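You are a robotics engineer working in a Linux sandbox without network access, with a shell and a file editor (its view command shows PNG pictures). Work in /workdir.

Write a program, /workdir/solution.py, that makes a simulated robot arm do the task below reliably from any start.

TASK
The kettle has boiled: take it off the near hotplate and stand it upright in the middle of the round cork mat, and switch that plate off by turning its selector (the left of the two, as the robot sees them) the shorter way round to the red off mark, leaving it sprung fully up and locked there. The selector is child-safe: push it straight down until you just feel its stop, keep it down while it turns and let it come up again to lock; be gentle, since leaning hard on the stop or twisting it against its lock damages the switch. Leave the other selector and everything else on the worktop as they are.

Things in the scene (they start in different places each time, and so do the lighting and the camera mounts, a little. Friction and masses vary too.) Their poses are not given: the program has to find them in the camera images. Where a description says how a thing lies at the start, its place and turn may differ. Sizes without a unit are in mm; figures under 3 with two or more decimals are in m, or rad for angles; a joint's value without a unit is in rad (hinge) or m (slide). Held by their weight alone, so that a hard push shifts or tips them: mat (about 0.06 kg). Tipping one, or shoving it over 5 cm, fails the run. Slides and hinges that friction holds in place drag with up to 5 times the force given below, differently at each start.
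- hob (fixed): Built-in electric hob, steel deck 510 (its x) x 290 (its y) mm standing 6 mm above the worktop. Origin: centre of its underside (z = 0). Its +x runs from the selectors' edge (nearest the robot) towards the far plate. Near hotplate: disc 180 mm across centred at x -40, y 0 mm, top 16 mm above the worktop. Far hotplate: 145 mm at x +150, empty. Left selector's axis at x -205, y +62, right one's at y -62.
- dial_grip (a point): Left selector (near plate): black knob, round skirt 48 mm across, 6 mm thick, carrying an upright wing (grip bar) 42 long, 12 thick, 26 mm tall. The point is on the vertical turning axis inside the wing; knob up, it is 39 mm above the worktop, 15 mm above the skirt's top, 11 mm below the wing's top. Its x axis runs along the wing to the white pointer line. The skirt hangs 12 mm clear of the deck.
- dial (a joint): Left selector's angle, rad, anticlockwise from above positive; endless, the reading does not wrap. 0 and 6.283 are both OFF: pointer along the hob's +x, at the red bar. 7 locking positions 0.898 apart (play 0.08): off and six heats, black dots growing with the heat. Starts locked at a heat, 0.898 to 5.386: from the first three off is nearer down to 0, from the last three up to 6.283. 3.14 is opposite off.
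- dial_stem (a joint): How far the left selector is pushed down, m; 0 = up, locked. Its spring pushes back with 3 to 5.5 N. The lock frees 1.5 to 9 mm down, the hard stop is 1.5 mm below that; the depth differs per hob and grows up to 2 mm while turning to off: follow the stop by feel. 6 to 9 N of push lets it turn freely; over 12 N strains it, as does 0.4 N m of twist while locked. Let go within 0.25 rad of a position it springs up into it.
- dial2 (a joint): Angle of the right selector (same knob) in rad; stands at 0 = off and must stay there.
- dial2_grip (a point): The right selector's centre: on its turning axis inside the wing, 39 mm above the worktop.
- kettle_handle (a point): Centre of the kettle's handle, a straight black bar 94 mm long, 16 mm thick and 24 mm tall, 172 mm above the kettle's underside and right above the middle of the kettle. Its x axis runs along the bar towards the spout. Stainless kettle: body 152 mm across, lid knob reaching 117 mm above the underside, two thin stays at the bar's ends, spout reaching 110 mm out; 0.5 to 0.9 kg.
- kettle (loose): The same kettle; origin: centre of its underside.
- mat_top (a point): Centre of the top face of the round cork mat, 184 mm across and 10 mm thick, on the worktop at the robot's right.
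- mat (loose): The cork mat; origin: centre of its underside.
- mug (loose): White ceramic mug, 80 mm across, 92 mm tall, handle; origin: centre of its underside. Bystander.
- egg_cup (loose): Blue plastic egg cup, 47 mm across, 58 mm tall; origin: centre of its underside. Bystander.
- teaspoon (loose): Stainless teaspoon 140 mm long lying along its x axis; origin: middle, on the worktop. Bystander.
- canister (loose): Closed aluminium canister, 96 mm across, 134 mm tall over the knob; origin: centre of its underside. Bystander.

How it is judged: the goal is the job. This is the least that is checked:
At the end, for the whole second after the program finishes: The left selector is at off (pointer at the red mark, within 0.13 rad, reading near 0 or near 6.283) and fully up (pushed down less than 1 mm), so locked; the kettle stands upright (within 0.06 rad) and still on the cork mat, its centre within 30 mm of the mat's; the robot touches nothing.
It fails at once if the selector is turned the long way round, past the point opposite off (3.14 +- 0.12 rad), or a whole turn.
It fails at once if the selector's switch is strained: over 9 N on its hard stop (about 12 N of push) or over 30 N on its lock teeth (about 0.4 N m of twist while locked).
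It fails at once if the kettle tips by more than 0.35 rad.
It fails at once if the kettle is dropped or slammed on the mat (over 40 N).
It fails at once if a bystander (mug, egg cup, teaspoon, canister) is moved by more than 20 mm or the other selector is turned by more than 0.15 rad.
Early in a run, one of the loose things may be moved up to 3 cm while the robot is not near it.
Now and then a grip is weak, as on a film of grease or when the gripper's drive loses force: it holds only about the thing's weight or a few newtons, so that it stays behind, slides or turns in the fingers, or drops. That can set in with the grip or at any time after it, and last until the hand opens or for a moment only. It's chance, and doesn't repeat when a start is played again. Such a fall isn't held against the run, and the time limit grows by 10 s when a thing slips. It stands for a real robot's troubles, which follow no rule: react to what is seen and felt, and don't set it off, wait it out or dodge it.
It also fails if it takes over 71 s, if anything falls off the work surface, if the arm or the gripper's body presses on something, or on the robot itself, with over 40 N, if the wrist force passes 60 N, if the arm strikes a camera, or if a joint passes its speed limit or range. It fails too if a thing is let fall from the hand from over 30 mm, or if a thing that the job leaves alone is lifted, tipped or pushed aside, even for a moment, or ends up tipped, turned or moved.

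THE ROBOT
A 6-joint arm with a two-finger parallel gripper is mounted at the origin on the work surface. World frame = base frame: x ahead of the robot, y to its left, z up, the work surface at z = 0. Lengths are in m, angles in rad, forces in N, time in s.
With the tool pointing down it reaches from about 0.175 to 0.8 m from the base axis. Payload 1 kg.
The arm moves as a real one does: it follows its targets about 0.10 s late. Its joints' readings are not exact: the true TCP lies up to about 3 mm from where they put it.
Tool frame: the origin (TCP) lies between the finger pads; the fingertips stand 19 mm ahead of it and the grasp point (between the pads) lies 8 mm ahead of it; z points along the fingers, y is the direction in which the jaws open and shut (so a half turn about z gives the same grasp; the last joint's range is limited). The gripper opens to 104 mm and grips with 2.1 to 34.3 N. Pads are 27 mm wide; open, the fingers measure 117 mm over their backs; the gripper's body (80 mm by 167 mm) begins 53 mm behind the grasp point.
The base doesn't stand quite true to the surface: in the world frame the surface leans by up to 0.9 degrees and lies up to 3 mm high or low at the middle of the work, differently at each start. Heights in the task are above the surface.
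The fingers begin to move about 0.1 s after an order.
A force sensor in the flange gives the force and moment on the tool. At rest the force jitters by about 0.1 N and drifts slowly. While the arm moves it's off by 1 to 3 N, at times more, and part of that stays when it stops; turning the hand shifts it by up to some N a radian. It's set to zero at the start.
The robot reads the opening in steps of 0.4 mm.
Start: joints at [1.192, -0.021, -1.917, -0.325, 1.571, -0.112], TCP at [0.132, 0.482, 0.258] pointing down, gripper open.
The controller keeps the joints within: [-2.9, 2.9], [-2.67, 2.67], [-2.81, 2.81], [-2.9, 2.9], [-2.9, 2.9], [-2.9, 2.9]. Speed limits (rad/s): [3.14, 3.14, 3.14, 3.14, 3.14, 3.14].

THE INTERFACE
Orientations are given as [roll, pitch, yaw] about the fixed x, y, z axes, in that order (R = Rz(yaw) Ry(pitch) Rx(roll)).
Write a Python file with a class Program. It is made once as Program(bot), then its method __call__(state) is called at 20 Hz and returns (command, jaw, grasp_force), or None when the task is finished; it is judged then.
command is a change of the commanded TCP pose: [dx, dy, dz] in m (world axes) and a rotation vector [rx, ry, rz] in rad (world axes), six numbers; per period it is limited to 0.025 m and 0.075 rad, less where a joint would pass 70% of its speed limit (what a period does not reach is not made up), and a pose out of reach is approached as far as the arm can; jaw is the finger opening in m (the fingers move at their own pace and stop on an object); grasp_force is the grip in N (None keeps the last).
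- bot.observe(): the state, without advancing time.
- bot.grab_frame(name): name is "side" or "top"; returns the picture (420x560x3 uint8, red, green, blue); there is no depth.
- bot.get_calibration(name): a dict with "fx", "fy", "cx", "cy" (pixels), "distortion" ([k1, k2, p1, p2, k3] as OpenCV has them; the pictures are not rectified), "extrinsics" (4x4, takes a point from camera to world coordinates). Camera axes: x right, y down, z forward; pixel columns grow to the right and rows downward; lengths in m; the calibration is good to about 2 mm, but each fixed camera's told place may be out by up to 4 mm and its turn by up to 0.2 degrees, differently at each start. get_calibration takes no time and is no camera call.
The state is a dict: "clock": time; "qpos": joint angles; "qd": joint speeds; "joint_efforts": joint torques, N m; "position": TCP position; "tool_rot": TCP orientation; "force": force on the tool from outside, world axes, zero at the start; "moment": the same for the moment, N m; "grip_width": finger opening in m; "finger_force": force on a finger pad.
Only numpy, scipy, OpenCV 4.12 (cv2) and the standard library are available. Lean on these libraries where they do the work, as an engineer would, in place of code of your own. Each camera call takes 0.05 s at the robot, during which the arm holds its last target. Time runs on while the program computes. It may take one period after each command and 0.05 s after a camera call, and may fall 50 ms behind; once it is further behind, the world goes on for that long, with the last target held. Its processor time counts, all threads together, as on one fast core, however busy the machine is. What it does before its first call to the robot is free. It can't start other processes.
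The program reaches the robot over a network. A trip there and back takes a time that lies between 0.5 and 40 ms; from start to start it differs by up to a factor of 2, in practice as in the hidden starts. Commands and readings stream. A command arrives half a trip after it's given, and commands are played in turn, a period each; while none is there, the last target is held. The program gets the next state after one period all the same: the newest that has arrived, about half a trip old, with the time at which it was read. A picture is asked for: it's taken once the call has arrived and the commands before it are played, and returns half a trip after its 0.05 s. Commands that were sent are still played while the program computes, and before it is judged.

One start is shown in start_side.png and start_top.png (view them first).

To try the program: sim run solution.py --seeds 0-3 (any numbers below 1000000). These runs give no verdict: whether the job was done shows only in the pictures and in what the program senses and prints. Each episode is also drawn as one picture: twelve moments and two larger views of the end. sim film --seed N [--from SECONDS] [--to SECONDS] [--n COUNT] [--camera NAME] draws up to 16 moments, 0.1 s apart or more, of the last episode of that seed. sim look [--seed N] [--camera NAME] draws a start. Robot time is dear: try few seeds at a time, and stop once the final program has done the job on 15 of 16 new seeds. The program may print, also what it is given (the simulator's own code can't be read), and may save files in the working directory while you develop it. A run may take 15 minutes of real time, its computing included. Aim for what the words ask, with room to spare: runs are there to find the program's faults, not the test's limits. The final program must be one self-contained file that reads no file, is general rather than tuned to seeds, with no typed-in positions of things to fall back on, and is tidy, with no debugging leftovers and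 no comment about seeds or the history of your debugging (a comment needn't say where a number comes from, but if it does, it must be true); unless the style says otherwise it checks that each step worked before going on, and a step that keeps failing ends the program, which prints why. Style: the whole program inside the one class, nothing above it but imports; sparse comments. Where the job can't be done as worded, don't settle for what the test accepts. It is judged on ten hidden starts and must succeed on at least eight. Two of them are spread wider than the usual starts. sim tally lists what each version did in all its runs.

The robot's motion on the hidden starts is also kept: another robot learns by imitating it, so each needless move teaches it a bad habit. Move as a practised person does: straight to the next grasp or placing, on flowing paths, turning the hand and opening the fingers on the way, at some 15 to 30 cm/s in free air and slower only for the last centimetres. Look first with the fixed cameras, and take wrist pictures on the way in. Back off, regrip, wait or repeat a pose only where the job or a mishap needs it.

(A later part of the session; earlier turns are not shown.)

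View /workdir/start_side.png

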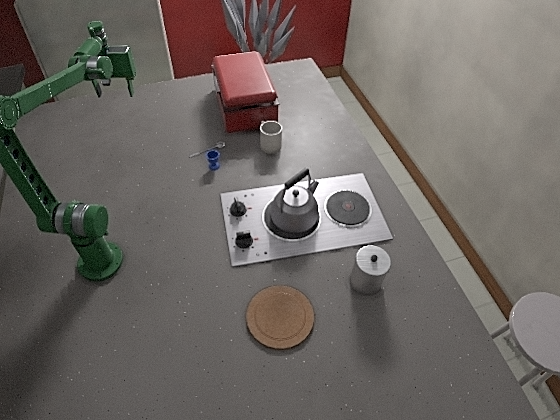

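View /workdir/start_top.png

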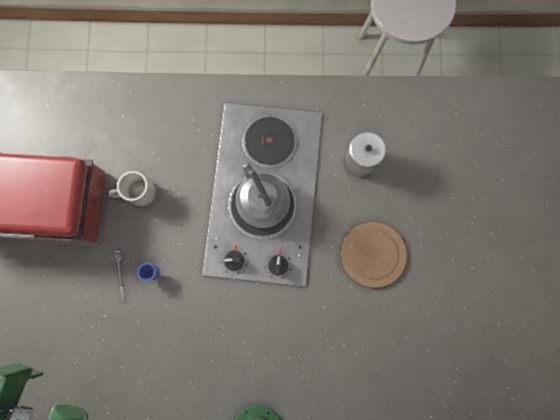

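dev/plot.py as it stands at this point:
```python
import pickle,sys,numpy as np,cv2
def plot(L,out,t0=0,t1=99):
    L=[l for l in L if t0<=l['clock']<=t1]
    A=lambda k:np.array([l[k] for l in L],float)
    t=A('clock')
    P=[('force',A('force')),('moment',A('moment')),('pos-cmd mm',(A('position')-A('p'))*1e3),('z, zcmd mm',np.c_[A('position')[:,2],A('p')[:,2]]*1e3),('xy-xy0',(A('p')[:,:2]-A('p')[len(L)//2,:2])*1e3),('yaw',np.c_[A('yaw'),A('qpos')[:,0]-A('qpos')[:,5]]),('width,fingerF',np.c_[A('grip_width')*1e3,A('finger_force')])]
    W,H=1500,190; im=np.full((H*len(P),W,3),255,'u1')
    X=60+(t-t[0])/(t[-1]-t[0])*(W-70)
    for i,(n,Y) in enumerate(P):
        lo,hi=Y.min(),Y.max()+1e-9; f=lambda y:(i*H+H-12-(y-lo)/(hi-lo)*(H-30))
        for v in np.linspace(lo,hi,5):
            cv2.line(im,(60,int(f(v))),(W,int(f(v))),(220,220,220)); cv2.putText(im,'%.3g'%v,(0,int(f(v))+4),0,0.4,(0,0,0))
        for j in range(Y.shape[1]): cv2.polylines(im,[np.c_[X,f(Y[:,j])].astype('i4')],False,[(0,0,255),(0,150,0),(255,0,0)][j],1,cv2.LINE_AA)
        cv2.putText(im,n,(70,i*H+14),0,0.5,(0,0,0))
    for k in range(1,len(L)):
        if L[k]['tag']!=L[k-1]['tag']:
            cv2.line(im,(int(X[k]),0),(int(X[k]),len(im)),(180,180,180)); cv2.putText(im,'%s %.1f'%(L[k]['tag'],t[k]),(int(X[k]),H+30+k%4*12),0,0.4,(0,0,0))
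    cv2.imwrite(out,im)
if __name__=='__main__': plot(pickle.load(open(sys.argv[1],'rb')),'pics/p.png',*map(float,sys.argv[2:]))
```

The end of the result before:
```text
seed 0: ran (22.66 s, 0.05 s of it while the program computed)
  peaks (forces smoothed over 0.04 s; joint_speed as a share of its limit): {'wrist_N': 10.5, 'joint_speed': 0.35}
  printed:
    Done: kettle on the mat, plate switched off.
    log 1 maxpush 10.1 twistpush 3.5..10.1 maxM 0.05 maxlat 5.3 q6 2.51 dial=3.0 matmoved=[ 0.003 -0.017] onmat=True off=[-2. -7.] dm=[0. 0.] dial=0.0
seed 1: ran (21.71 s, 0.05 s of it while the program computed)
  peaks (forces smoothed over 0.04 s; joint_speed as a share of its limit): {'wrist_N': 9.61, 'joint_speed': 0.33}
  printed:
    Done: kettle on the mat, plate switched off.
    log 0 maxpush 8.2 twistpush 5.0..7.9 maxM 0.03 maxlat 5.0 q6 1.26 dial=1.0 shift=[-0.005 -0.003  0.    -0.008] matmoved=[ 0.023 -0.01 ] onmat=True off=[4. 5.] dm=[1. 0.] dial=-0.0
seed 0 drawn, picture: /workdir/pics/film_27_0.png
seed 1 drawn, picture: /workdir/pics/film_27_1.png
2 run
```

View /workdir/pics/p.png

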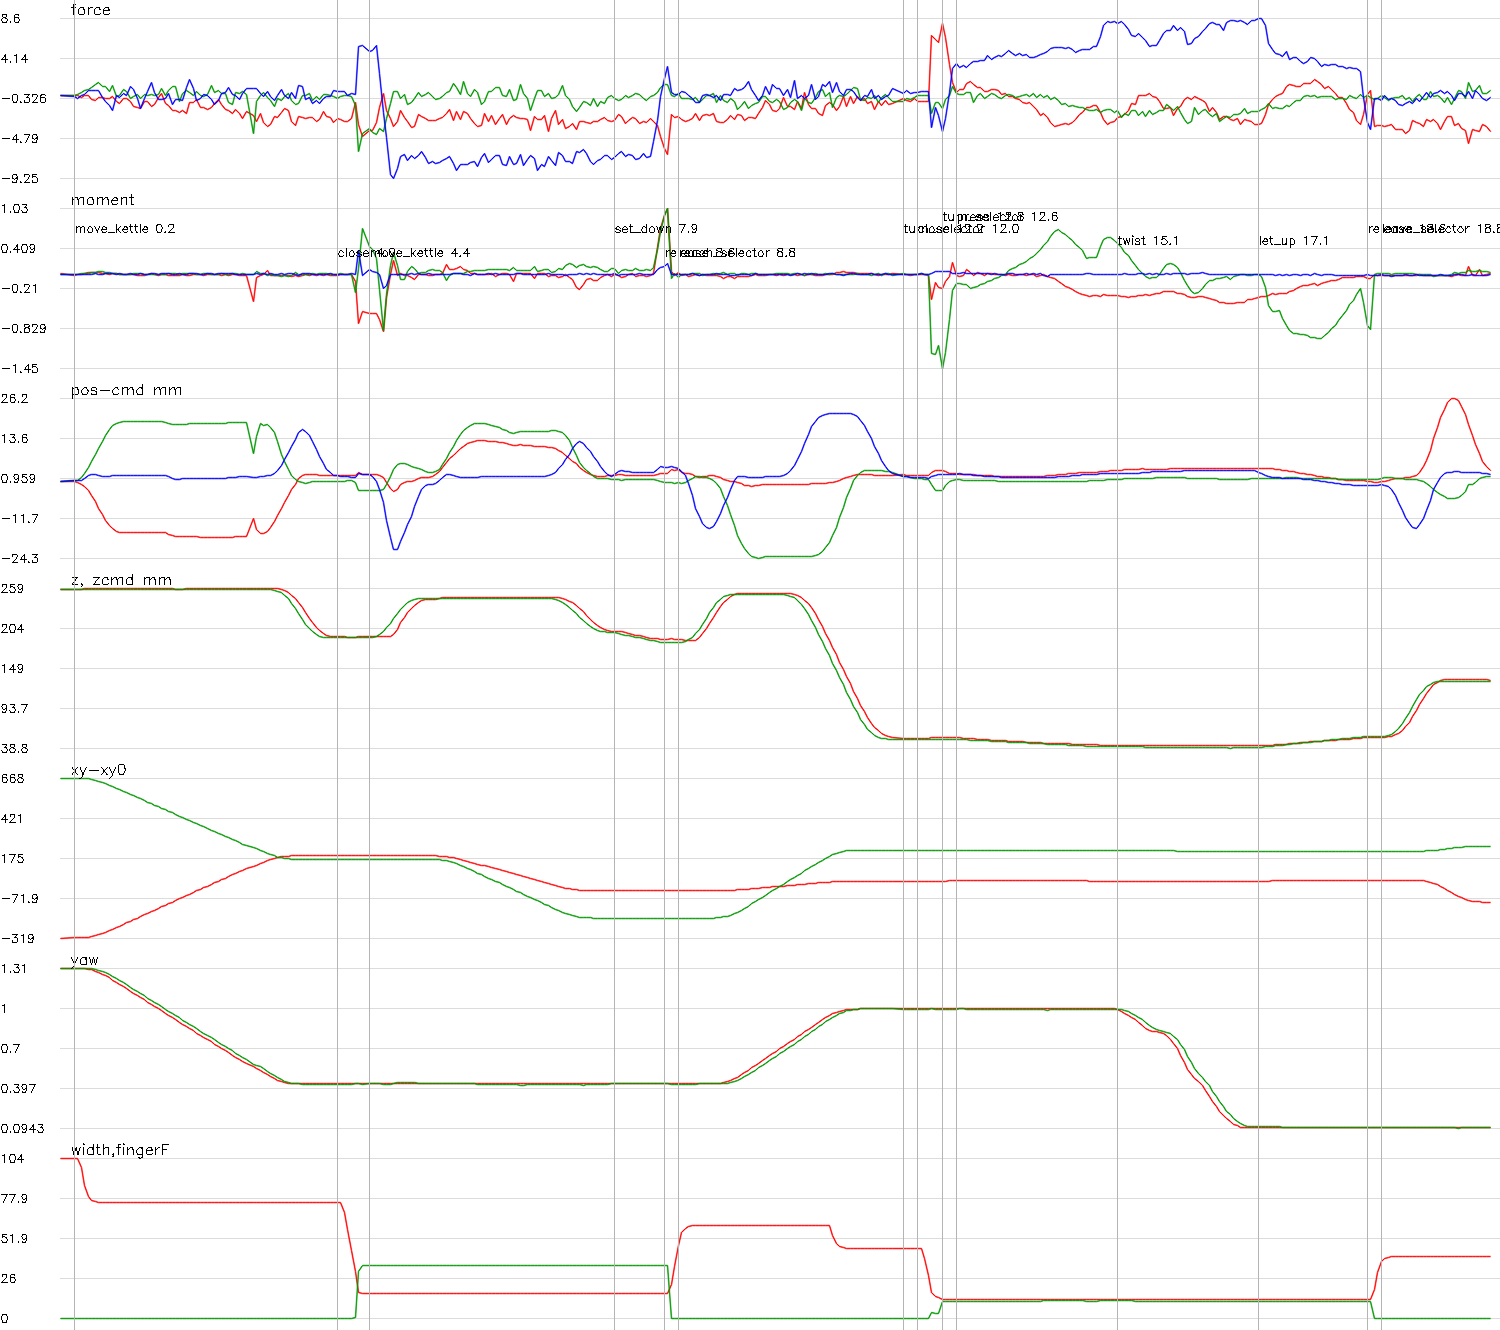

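```bash
cd /workdir; python3 dev/plot.py logs/l1.pkl 11.5 22; cat > dev/pt.py <<'E'
import pickle,sys,numpy as np
np.set_printoptions(precision=2,suppress=True,linewidth=220,floatmode='fixed')
L=pickle.load(open(sys.argv[1],'rb'))
for l in [l for l in L if 'touch' in l][::int(sys.argv[2])]:
    print('%.2f %-6s'%(l['clock'],l['tag'][:6]),'cmd',l['p']*1e3,'pos',l['position']*1e3,'T',l['touch'],'yaw %.3f %.3f w %.1f ff %.1f'%(l['yaw'],l['tool_rot'][2],l['grip_width']*1e3,l['finger_force']))
E
python3 dev/pt.py logs/l1.pkl 1
```

View /workdir/pics/p.png

```text
12.36 close  cmd [489.14  75.19  51.00] pos [491.20  76.84  53.96] T [-0.19  0.23  0.19  0.00] yaw 2.544 2.542 w 45.1 ff 0.0
12.41 close  cmd [489.14  75.19  51.00] pos [491.16  76.84  53.90] T [-0.02  0.24  0.07 -0.00] yaw 2.544 2.542 w 45.1 ff 0.0
12.46 close  cmd [489.14  75.19  51.00] pos [491.12  76.82  53.84] T [-0.42  0.29  0.10  0.00] yaw 2.544 2.542 w 38.7 ff 0.0
12.51 close  cmd [489.14  75.19  51.00] pos [491.10  76.82  53.81] T [-0.31  0.29  0.10 -0.01] yaw 2.544 2.542 w 27.3 ff 0.0
12.56 close  cmd [489.14  75.19  51.00] pos [490.16  73.81  52.82] T [ 0.12  0.41  0.15 -0.00] yaw 2.544 2.539 w 18.6 ff 2.7
12.61 close  cmd [489.14  75.19  51.00] pos [489.79  71.87  52.37] T [-5.53 -0.43  2.39 -0.00] yaw 2.544 2.537 w 14.8 ff 2.8
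12.66 close  cmd [489.14  75.19  51.00] pos [489.75  71.72  52.34] T [-3.80 -3.04  2.32  0.01] yaw 2.544 2.537 w 14.4 ff 3.0
12.71 turn_s cmd [489.01  74.76  51.00] pos [489.38  70.86  51.99] T [-4.06 -4.01  2.73  0.02] yaw 2.544 2.536 w 12.1 ff 11.0
12.76 turn_s cmd [488.64  73.49  51.00] pos [489.38  70.78  51.96] T [-6.54 -5.62  3.82  0.03] yaw 2.544 2.536 w 12.1 ff 11.0
12.81 turn_s cmd [488.13  71.79  51.00] pos [489.33  70.65  51.87] T [-6.15 -4.60  3.89  0.02] yaw 2.544 2.536 w 12.1 ff 11.0
12.86 turn_s cmd [487.76  70.52  51.00] pos [489.29  70.47  51.90] T [-4.68 -2.85  3.36  0.01] yaw 2.544 2.537 w 12.1 ff 11.0
12.91 turn_s cmd [487.63  70.09  51.00] pos [489.24  70.31  52.14] T [-3.89 -2.03  3.05  0.01] yaw 2.544 2.537 w 12.1 ff 11.0
12.96 press  cmd [487.45  70.01  50.75] pos [489.22  70.24  52.42] T [-3.42 -0.99  3.00  0.01] yaw 2.544 2.538 w 12.1 ff 11.0
13.01 press  cmd [487.29  69.97  50.50] pos [489.20  70.27  52.59] T [-3.06 -0.74  3.27  0.02] yaw 2.544 2.539 w 12.1 ff 11.0
13.06 press  cmd [487.14  69.93  50.25] pos [489.19  70.25  52.67] T [-2.70 -0.96  3.16  0.02] yaw 2.544 2.540 w 12.1 ff 11.0
13.11 press  cmd [487.01  69.88  50.00] pos [489.15  70.27  52.67] T [-2.69 -0.92  2.96  0.02] yaw 2.544 2.540 w 12.1 ff 11.0
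13.16 press  cmd [486.88  69.84  49.75] pos [489.14  70.29  52.69] T [-2.54 -0.93  2.98  0.02] yaw 2.544 2.540 w 12.1 ff 11.0
13.21 press  cmd [486.75  69.78  49.50] pos [489.11  70.28  52.68] T [-2.47 -1.28  3.07  0.02] yaw 2.544 2.540 w 12.1 ff 11.0
13.26 press  cmd [486.63  69.71  49.25] pos [489.10  70.29  52.69] T [-2.29 -1.46  3.05  0.00] yaw 2.544 2.540 w 12.1 ff 11.0
13.31 press  cmd [486.52  69.63  49.00] pos [489.08  70.30  52.69] T [-2.20 -1.69  2.90  0.00] yaw 2.544 2.541 w 12.1 ff 11.0
13.36 press  cmd [486.41  69.54  48.75] pos [489.05  70.30  52.68] T [-2.16 -1.92  2.89  0.01] yaw 2.544 2.541 w 12.1 ff 11.0
13.41 press  cmd [486.30  69.45  48.50] pos [489.03  70.32  52.70] T [-2.25 -1.95  2.99  0.01] yaw 2.544 2.541 w 12.1 ff 11.0
13.46 press  cmd [486.19  69.34  48.25] pos [489.01  70.32  52.63] T [-2.25 -2.27  2.98  0.01] yaw 2.544 2.541 w 12.1 ff 11.0
13.51 press  cmd [486.08  69.23  48.00] pos [488.99  70.33  52.44] T [-2.15 -2.08  3.09  0.01] yaw 2.544 2.541 w 12.1 ff 11.0
13.56 press  cmd [485.98  69.13  47.75] pos [488.98  70.33  52.23] T [-1.74 -2.11  3.24  0.01] yaw 2.544 2.541 w 12.1 ff 11.0
13.61 press  cmd [485.91  69.02  47.50] pos [488.95  70.34  51.97] T [-1.36 -2.42  3.19  0.01] yaw 2.544 2.542 w 12.1 ff 11.0
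13.66 press  cmd [485.86  68.89  47.25] pos [488.94  70.35  51.70] T [-0.62 -2.50  3.31  0.01] yaw 2.544 2.542 w 12.1 ff 11.0
13.71 press  cmd [485.84  68.76  47.00] pos [488.94  70.34  51.44] T [-0.20 -2.88  3.18  0.00] yaw 2.544 2.542 w 12.1 ff 11.0
13.76 press  cmd [485.83  68.61  46.75] pos [488.93  70.32  51.17] T [ 0.13 -2.83  3.29  0.01] yaw 2.544 2.542 w 12.1 ff 11.0
13.81 press  cmd [485.85  68.48  46.50] pos [488.93  70.30  50.88] T [ 0.72 -2.50  3.16  0.01] yaw 2.544 2.542 w 12.1 ff 11.0
13.86 press  cmd [485.89  68.36  46.25] pos [488.89  70.29  50.56] T [ 0.65 -2.30  3.60  0.00] yaw 2.544 2.542 w 12.1 ff 11.0
13.91 press  cmd [485.93  68.25  46.00] pos [488.90  70.28  50.27] T [ 0.87 -2.11  3.76 -0.01] yaw 2.544 2.542 w 12.1 ff 11.0
13.96 press  cmd [485.98  68.16  45.75] pos [488.88  70.27  49.96] T [ 1.10 -1.68  4.07 -0.00] yaw 2.544 2.542 w 12.1 ff 11.0
14.01 press  cmd [486.02  68.08  45.50] pos [488.90  70.25  49.69] T [ 0.67 -1.56  4.23 -0.01] yaw 2.544 2.542 w 12.1 ff 11.0
14.06 press  cmd [486.07  68.01  45.25] pos [488.87  70.26  49.37] T [ 1.46 -1.19  4.06 -0.01] yaw 2.544 2.542 w 12.1 ff 11.0
14.11 press  cmd [486.15  67.96  45.00] pos [488.89  70.25  49.09] T [ 1.66 -0.70  4.02 -0.01] yaw 2.544 2.542 w 12.1 ff 11.0
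14.16 press  cmd [486.23  67.92  44.75] pos [488.94  70.23  48.92] T [ 1.64 -0.81  4.68 -0.01] yaw 2.544 2.542 w 12.1 ff 11.0
14.21 press  cmd [486.29  67.88  44.65] pos [488.96  70.21  48.78] T [ 0.55 -0.85  6.62  0.00] yaw 2.544 2.542 w 12.1 ff 11.0
14.26 press  cmd [486.29  67.83  44.65] pos [488.98  70.23  48.69] T [-0.62 -1.04  8.41  0.01] yaw 2.544 2.542 w 12.1 ff 11.0
14.31 press  cmd [486.24  67.78  44.70] pos [488.98  70.23  48.67] T [-1.47 -1.06  9.03  0.01] yaw 2.544 2.543 w 12.1 ff 11.0
14.36 press  cmd [486.16  67.73  44.78] pos [488.98  70.20  48.65] T [-1.57 -1.05  9.19  0.01] yaw 2.544 2.543 w 12.1 ff 11.0
14.41 twist  cmd [486.08  67.68  44.86] pos [488.98  70.22  48.67] T [-1.65 -1.02  9.02 -0.00] yaw 2.536 2.543 w 12.1 ff 11.0
14.46 twist  cmd [486.00  67.63  44.93] pos [488.96  70.17  48.65] T [-1.48 -0.89  9.24  0.01] yaw 2.525 2.539 w 12.1 ff 11.0
14.51 twist  cmd [485.93  67.58  45.01] pos [488.94  70.15  48.63] T [-1.23 -1.22  9.13  0.01] yaw 2.512 2.532 w 12.1 ff 11.0
14.56 twist  cmd [485.87  67.52  45.11] pos [488.90  70.10  48.61] T [-1.20 -0.92 10.02  0.01] yaw 2.497 2.521 w 12.1 ff 11.0
14.61 twist  cmd [485.80  67.46  45.22] pos [488.85  70.02  48.57] T [-1.45 -1.39  9.59  0.01] yaw 2.480 2.508 w 12.1 ff 11.0
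14.66 twist  cmd [485.74  67.39  45.33] pos [488.78  69.94  48.56] T [-1.07 -1.48 10.05  0.02] yaw 2.461 2.493 w 12.1 ff 11.0
14.71 twist  cmd [485.68  67.32  45.43] pos [488.72  69.86  48.60] T [-1.23 -1.03  9.18  0.01] yaw 2.439 2.476 w 12.1 ff 11.0
14.76 twist  cmd [485.62  67.27  45.51] pos [488.63  69.76  48.63] T [-1.20 -1.13  9.14  0.01] yaw 2.413 2.456 w 12.1 ff 11.0
14.81 twist  cmd [485.57  67.21  45.57] pos [488.53  69.65  48.63] T [-0.64 -1.26  8.63  0.01] yaw 2.383 2.432 w 12.1 ff 11.0
14.86 twist  cmd [485.55  67.15  45.65] pos [488.42  69.54  48.64] T [-0.35 -0.98  9.41  0.01] yaw 2.349 2.406 w 12.1 ff 11.0
14.91 twist  cmd [485.51  67.08  45.71] pos [488.31  69.40  48.63] T [-1.05 -1.66  8.34  0.01] yaw 2.310 2.375 w 12.1 ff 11.0
14.96 twist  cmd [485.45  66.98  45.74] pos [488.14  69.27  48.58] T [-1.30 -2.02  8.04  0.02] yaw 2.265 2.340 w 12.1 ff 11.0
15.01 twist  cmd [485.37  66.89  45.79] pos [487.96  69.10  48.52] T [-1.56 -1.50  9.08  0.02] yaw 2.213 2.299 w 12.1 ff 11.0
15.06 twist  cmd [485.28  66.80  45.86] pos [487.77  68.91  48.47] T [-1.89 -2.05  8.94  0.02] yaw 2.158 2.253 w 12.1 ff 11.0
15.11 twist  cmd [485.17  66.70  45.94] pos [487.53  68.73  48.42] T [-2.36 -1.81  9.66  0.02] yaw 2.103 2.202 w 12.1 ff 11.0
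15.16 twist  cmd [485.04  66.60  46.05] pos [487.26  68.55  48.36] T [-2.85 -1.88 10.06  0.03] yaw 2.048 2.149 w 12.1 ff 11.0
15.21 twist  cmd [484.88  66.50  46.16] pos [486.98  68.36  48.33] T [-3.38 -2.18  9.39  0.04] yaw 1.993 2.095 w 12.1 ff 11.0
15.26 twist  cmd [484.70  66.37  46.27] pos [486.68  68.22  48.29] T [-3.40 -2.67 10.02  0.04] yaw 1.938 2.040 w 12.1 ff 11.0
15.31 twist  cmd [484.52  66.24  46.37] pos [486.36  68.08  48.23] T [-3.59 -2.54  9.30  0.03] yaw 1.883 1.985 w 12.1 ff 11.0
15.36 twist  cmd [484.33  66.11  46.45] pos [486.06  67.95  48.21] T [-3.83 -2.53  9.08  0.03] yaw 1.828 1.930 w 12.1 ff 11.0
15.41 twist  cmd [484.15  65.97  46.52] pos [485.71  67.83  48.15] T [-3.31 -2.89  9.01  0.04] yaw 1.773 1.875 w 12.1 ff 11.0
15.46 twist  cmd [483.97  65.83  46.61] pos [485.41  67.72  48.12] T [-3.75 -2.74  9.80  0.04] yaw 1.718 1.820 w 12.1 ff 11.0
15.51 twist  cmd [483.77  65.71  46.72] pos [485.07  67.66  48.06] T [-3.78 -1.71  9.86  0.05] yaw 1.663 1.766 w 12.1 ff 11.0
15.56 twist  cmd [483.58  65.61  46.81] pos [484.73  67.60  48.02] T [-3.77 -2.33  8.99  0.04] yaw 1.608 1.711 w 12.1 ff 11.0
15.61 twist  cmd [483.38  65.48  46.89] pos [484.40  67.55  47.98] T [-3.71 -2.79  9.14  0.04] yaw 1.553 1.656 w 12.1 ff 11.0
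15.66 twist  cmd [483.20  65.36  46.97] pos [484.04  67.52  47.93] T [-3.46 -1.75  9.28  0.05] yaw 1.498 1.601 w 12.1 ff 11.0
15.71 twist  cmd [483.02  65.27  47.03] pos [483.71  67.51  47.89] T [-3.22 -1.98  8.28  0.04] yaw 1.443 1.546 w 12.1 ff 11.0
15.76 twist  cmd [482.84  65.18  47.10] pos [483.36  67.52  47.80] T [-3.65 -1.40  9.67  0.04] yaw 1.388 1.491 w 12.1 ff 11.0
15.81 twist  cmd [482.65  65.12  47.17] pos [483.03  67.55  47.77] T [-3.86 -1.08  8.51  0.03] yaw 1.333 1.436 w 12.1 ff 11.0
15.86 twist  cmd [482.42  65.06  47.23] pos [482.69  67.60  47.71] T [-5.06 -1.53  9.23  0.05] yaw 1.278 1.381 w 12.1 ff 11.0
15.91 twist  cmd [482.17  65.00  47.30] pos [482.37  67.67  47.68] T [-4.87 -0.64  8.59  0.05] yaw 1.223 1.326 w 12.1 ff 11.0
15.96 twist  cmd [481.91  64.98  47.34] pos [482.02  67.78  47.64] T [-4.88 -0.31  8.13  0.04] yaw 1.168 1.272 w 12.1 ff 11.0
16.01 twist  cmd [481.67  64.95  47.37] pos [481.67  67.89  47.59] T [-4.67 -0.77  8.25  0.04] yaw 1.113 1.217 w 12.1 ff 11.0
16.06 twist  cmd [481.42  64.91  47.42] pos [481.36  68.03  47.57] T [-5.13 -0.89  8.97  0.04] yaw 1.058 1.162 w 12.1 ff 11.0
16.11 twist  cmd [481.18  64.87  47.46] pos [481.05  68.22  47.55] T [-4.11 -1.12  7.88  0.03] yaw 1.003 1.108 w 12.1 ff 11.0
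16.16 twist  cmd [480.96  64.81  47.48] pos [480.75  68.37  47.54] T [-4.45 -1.25  8.08  0.04] yaw 0.948 1.053 w 12.1 ff 11.0
16.21 twist  cmd [480.74  64.76  47.48] pos [480.44  68.55  47.50] T [-4.09 -0.98  7.27  0.03] yaw 0.893 0.999 w 12.1 ff 11.0
16.26 twist  cmd [480.53  64.70  47.46] pos [480.15  68.77  47.47] T [-4.10 -1.44  6.92  0.04] yaw 0.838 0.944 w 12.1 ff 11.0
16.31 twist  cmd [480.32  64.63  47.42] pos [479.88  69.00  47.43] T [-3.91 -1.22  6.78  0.01] yaw 0.783 0.890 w 12.1 ff 11.0
16.36 twist  cmd [480.12  64.56  47.39] pos [479.61  69.23  47.39] T [-4.08 -1.72  7.12  0.04] yaw 0.728 0.835 w 12.1 ff 11.0
16.41 twist  cmd [479.93  64.49  47.35] pos [479.38  69.47  47.37] T [-3.34 -1.49  6.58  0.03] yaw 0.673 0.781 w 12.1 ff 11.0
16.46 twist  cmd [479.75  64.43  47.30] pos [479.16  69.69  47.32] T [-3.66 -0.98  6.81  0.01] yaw 0.618 0.726 w 12.1 ff 11.0
16.51 twist  cmd [479.55  64.39  47.28] pos [478.92  69.92  47.25] T [-4.00 -0.89  7.30  0.03] yaw 0.563 0.671 w 12.1 ff 11.0
16.56 twist  cmd [479.36  64.37  47.25] pos [478.74  70.19  47.23] T [-3.38  0.12  6.98  0.02] yaw 0.508 0.616 w 12.1 ff 11.0
16.61 twist  cmd [479.17  64.36  47.21] pos [478.56  70.45  47.21] T [-3.98 -0.69  6.46  0.01] yaw 0.453 0.561 w 12.1 ff 11.0
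16.66 twist  cmd [478.99  64.35  47.15] pos [478.37  70.69  47.17] T [-3.30  0.06  6.21  0.02] yaw 0.405 0.507 w 12.1 ff 11.0
16.71 twist  cmd [478.81  64.37  47.09] pos [478.21  70.92  47.13] T [-3.55  0.44  6.61  0.02] yaw 0.353 0.454 w 12.1 ff 11.0
16.76 twist  cmd [478.64  64.43  47.03] pos [478.08  71.17  47.12] T [-3.19  1.79  6.21  0.02] yaw 0.302 0.403 w 12.1 ff 11.0
16.81 twist  cmd [478.48  64.53  46.95] pos [477.95  71.42  47.10] T [-3.18  2.03  5.95  0.01] yaw 0.262 0.352 w 12.1 ff 11.0
16.86 twist  cmd [478.33  64.65  46.88] pos [477.86  71.66  47.09] T [-2.68  2.35  6.39  0.02] yaw 0.219 0.306 w 12.1 ff 11.0
16.91 twist  cmd [478.20  64.77  46.81] pos [477.77  71.90  47.09] T [-2.19  2.24  6.09  0.00] yaw 0.176 0.262 w 12.1 ff 11.0
16.96 twist  cmd [478.09  64.89  46.72] pos [477.68  72.16  47.06] T [-2.08  2.26  5.55  0.01] yaw 0.148 0.220 w 12.1 ff 11.0
17.01 twist  cmd [477.97  65.00  46.62] pos [477.65  72.36  47.07] T [-2.77  2.23  5.73  0.01] yaw 0.127 0.185 w 12.1 ff 11.0
17.06 twist  cmd [477.85  65.12  46.54] pos [477.60  72.55  47.06] T [-2.00  2.15  6.19 -0.00] yaw 0.100 0.156 w 12.1 ff 11.0
17.11 twist  cmd [477.76  65.25  46.47] pos [477.56  72.70  47.06] T [-1.57  2.91  6.01  0.00] yaw 0.068 0.129 w 12.1 ff 11.0
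17.16 twist  cmd [477.68  65.40  46.40] pos [477.52  72.89  47.05] T [-1.79  3.12  6.46  0.01] yaw 0.035 0.099 w 12.1 ff 11.0
17.21 twist  cmd [477.58  65.57  46.32] pos [477.51  73.06  47.06] T [-1.80  3.34  5.65  0.00] yaw 0.009 0.069 w 12.1 ff 11.0
17.26 twist  cmd [477.51  65.73  46.21] pos [477.48  73.24  47.08] T [-1.32  3.11  5.07 -0.01] yaw -0.002 0.041 w 12.1 ff 11.0
17.31 twist  cmd [477.44  65.88  46.08] pos [477.47  73.38  47.10] T [-1.11  2.84  4.96 -0.02] yaw -0.002 0.022 w 12.1 ff 11.0
17.36 twist  cmd [477.38  66.03  45.95] pos [477.46  73.47  47.12] T [-1.61  3.05  4.92 -0.01] yaw -0.002 0.011 w 12.1 ff 11.0
17.41 twist  cmd [477.31  66.17  45.81] pos [477.46  73.49  47.11] T [-1.05  2.43  4.65 -0.02] yaw -0.002 0.006 w 12.1 ff 11.0
17.46 twist  cmd [477.26  66.31  45.65] pos [477.50  73.47  47.17] T [-0.88  3.10  4.34 -0.01] yaw -0.002 0.004 w 12.1 ff 11.0
17.51 twist  cmd [477.20  66.49  45.48] pos [477.52  73.44  47.19] T [-1.58  4.02  4.25 -0.01] yaw -0.002 0.003 w 12.1 ff 11.0
17.56 twist  cmd [477.12  66.69  45.31] pos [477.51  73.44  47.19] T [-1.66  4.16  3.99  0.00] yaw -0.002 0.002 w 12.1 ff 11.0
17.61 twist  cmd [477.03  66.91  45.12] pos [477.50  73.46  47.21] T [-1.90  4.38  3.76  0.01] yaw -0.002 0.002 w 12.1 ff 11.0
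17.66 twist  cmd [476.94  67.13  44.93] pos [477.50  73.48  47.22] T [-1.82  4.75  3.77  0.01] yaw -0.002 0.001 w 12.1 ff 11.0
17.71 twist  cmd [476.85  67.36  44.73] pos [477.50  73.50  47.18] T [-1.85  4.39  3.49  0.01] yaw -0.002 0.001 w 12.1 ff 11.0
17.76 twist  cmd [476.75  67.58  44.54] pos [477.49  73.53  47.12] T [-2.06  4.14  3.84  0.01] yaw -0.002 0.001 w 12.1 ff 11.0
17.81 twist  cmd [476.64  67.79  44.36] pos [477.48  73.57  47.04] T [-2.26  4.20  4.43  0.00] yaw -0.002 0.001 w 12.1 ff 11.0
17.86 twist  cmd [476.52  67.99  44.22] pos [477.51  73.58  46.99] T [-2.52  4.14  5.09  0.01] yaw -0.002 0.001 w 12.1 ff 11.0
17.91 twist  cmd [476.39  68.20  44.10] pos [477.50  73.61  46.96] T [-2.63  4.14  5.39  0.00] yaw -0.008 0.000 w 12.1 ff 11.0
17.96 twist  cmd [476.26  68.40  44.00] pos [477.48  73.66  46.93] T [-2.80  3.72  5.85 -0.01] yaw -0.021 -0.003 w 12.1 ff 11.0
18.01 twist  cmd [476.12  68.58  43.93] pos [477.49  73.73  46.95] T [-2.58  3.51  6.44  0.00] yaw -0.041 -0.012 w 12.1 ff 11.0
18.06 twist  cmd [476.00  68.75  43.88] pos [477.46  73.84  46.93] T [-2.19  3.41  6.56 -0.00] yaw -0.069 -0.026 w 12.1 ff 11.0
18.11 twist  cmd [475.90  68.93  43.82] pos [477.45  73.96  46.94] T [-1.96  3.51  6.38 -0.01] yaw -0.093 -0.047 w 12.1 ff 11.0
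18.16 twist  cmd [475.81  69.10  43.75] pos [477.44  74.11  46.95] T [-1.73  3.31  5.94 -0.02] yaw -0.109 -0.069 w 12.1 ff 11.0
18.21 twist  cmd [475.72  69.27  43.65] pos [477.44  74.23  46.96] T [-1.48  3.29  5.46 -0.01] yaw -0.117 -0.089 w 12.1 ff 11.0
18.26 twist  cmd [475.64  69.43  43.54] pos [477.45  74.34  46.95] T [-1.90  3.05  5.27 -0.02] yaw -0.121 -0.103 w 12.1 ff 11.0
18.31 twist  cmd [475.56  69.58  43.44] pos [477.44  74.40  46.93] T [-1.37  2.82  5.99 -0.01] yaw -0.127 -0.112 w 12.1 ff 11.0
18.36 twist  cmd [475.50  69.71  43.37] pos [477.44  74.46  46.91] T [-1.02  2.41  6.28 -0.02] yaw -0.137 -0.119 w 12.1 ff 11.0
18.41 twist  cmd [475.44  69.83  43.31] pos [477.44  74.52  46.89] T [-1.23  2.44  6.64 -0.02] yaw -0.146 -0.127 w 12.1 ff 11.0
18.46 twist  cmd [475.38  69.96  43.27] pos [477.45  74.59  46.89] T [-1.19  2.46  6.75 -0.01] yaw -0.149 -0.136 w 12.1 ff 11.0
18.51 twist  cmd [475.33  70.08  43.23] pos [477.45  74.65  46.88] T [-1.05  2.42  6.93 -0.02] yaw -0.149 -0.142 w 12.1 ff 11.0
18.56 twist  cmd [475.27  70.20  43.20] pos [477.46  74.66  46.89] T [-1.07  2.57  7.00 -0.01] yaw -0.149 -0.145 w 12.1 ff 11.0
18.61 twist  cmd [475.22  70.33  43.17] pos [477.44  74.71  46.88] T [-1.21  2.38  7.06 -0.02] yaw -0.149 -0.147 w 12.1 ff 11.0
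18.66 let_up cmd [475.16  70.44  43.67] pos [477.44  74.71  46.89] T [-0.98  2.16  6.76 -0.02] yaw -0.149 -0.147 w 12.1 ff 11.0
18.71 let_up cmd [475.12  70.55  44.17] pos [477.44  74.71  46.89] T [-0.55  2.28  6.29 -0.02] yaw -0.149 -0.148 w 12.1 ff 11.0
18.76 let_up cmd [475.09  70.67  44.67] pos [477.41  74.74  46.92] T [-0.63  2.25  6.59 -0.02] yaw -0.149 -0.148 w 12.1 ff 11.0
18.81 let_up cmd [475.09  70.78  45.17] pos [477.37  74.75  47.10] T [ 0.43  2.17  5.74 -0.02] yaw -0.149 -0.148 w 12.1 ff 11.0
18.86 let_up cmd [475.16  70.89  45.67] pos [477.35  74.72  47.44] T [ 2.49  2.32  4.34 -0.02] yaw -0.149 -0.148 w 12.1 ff 11.0
18.91 let_up cmd [475.31  71.01  46.17] pos [477.36  74.72  47.94] T [ 3.33  2.62  4.00 -0.02] yaw -0.149 -0.149 w 12.1 ff 11.0
18.96 let_up cmd [475.50  71.14  46.67] pos [477.37  74.71  48.41] T [ 4.41  2.48  3.76 -0.03] yaw -0.149 -0.149 w 12.1 ff 11.0
19.01 let_up cmd [475.72  71.28  47.17] pos [477.39  74.72  48.86] T [ 4.21  2.93  3.68 -0.03] yaw -0.149 -0.149 w 12.1 ff 11.0
19.06 let_up cmd [475.91  71.42  47.67] pos [477.42  74.73  49.24] T [ 3.41  3.03  3.23 -0.02] yaw -0.149 -0.149 w 12.1 ff 11.0
19.11 let_up cmd [476.08  71.57  48.17] pos [477.46  74.72  49.62] T [ 3.53  2.82  3.51 -0.02] yaw -0.149 -0.149 w 12.1 ff 11.0
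19.16 let_up cmd [476.26  71.73  48.67] pos [477.47  74.72  50.01] T [ 3.44  3.37  3.52 -0.01] yaw -0.149 -0.149 w 12.1 ff 11.0
19.21 let_up cmd [476.41  71.90  49.17] pos [477.50  74.72  50.41] T [ 2.85  3.79  3.33 -0.01] yaw -0.149 -0.150 w 12.1 ff 11.0
19.26 let_up cmd [476.55  72.10  49.67] pos [477.53  74.73  50.82] T [ 2.61  4.21  3.07 -0.02] yaw -0.149 -0.150 w 12.1 ff 11.0
19.31 let_up cmd [476.67  72.32  50.17] pos [477.56  74.75  51.24] T [ 2.24  4.34  2.92 -0.01] yaw -0.149 -0.150 w 12.1 ff 11.0
19.36 let_up cmd [476.77  72.53  50.67] pos [477.57  74.75  51.65] T [ 1.71  4.20  2.59 -0.01] yaw -0.149 -0.150 w 12.1 ff 11.0
19.41 let_up cmd [476.84  72.73  51.17] pos [477.59  74.77  52.08] T [ 1.06  3.73  1.95 -0.01] yaw -0.149 -0.150 w 12.1 ff 11.0
19.46 let_up cmd [476.90  72.92  51.67] pos [477.61  74.79  52.51] T [ 1.25  4.04  2.41 -0.02] yaw -0.149 -0.150 w 12.1 ff 11.0
19.51 let_up cmd [476.95  73.13  52.17] pos [477.61  74.79  52.95] T [ 1.09  4.13  2.62 -0.01] yaw -0.149 -0.151 w 12.1 ff 11.0
19.56 let_up cmd [477.02  73.33  52.67] pos [477.53  74.74  53.04] T [ 1.62  3.89  1.49 -0.01] yaw -0.149 -0.151 w 12.1 ff 11.0
19.61 releas cmd [477.02  73.33  52.67] pos [477.48  74.73  53.08] T [ 5.30  4.22 -2.95 -0.01] yaw -0.149 -0.151 w 12.1 ff 11.0
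19.66 releas cmd [477.02  73.33  52.67] pos [477.49  74.73  53.10] T [ 6.86  4.69 -5.39 -0.02] yaw -0.149 -0.151 w 12.1 ff 11.0
19.71 releas cmd [477.02  73.33  52.67] pos [477.18  72.25  53.08] T [ 7.14  4.73 -5.80 -0.01] yaw -0.149 -0.152 w 18.2 ff 0.0
19.76 releas cmd [477.02  73.33  52.67] pos [477.37  72.03  53.30] T [-0.20 -0.34 -0.19 -0.04] yaw -0.149 -0.154 w 29.6 ff 0.0
```

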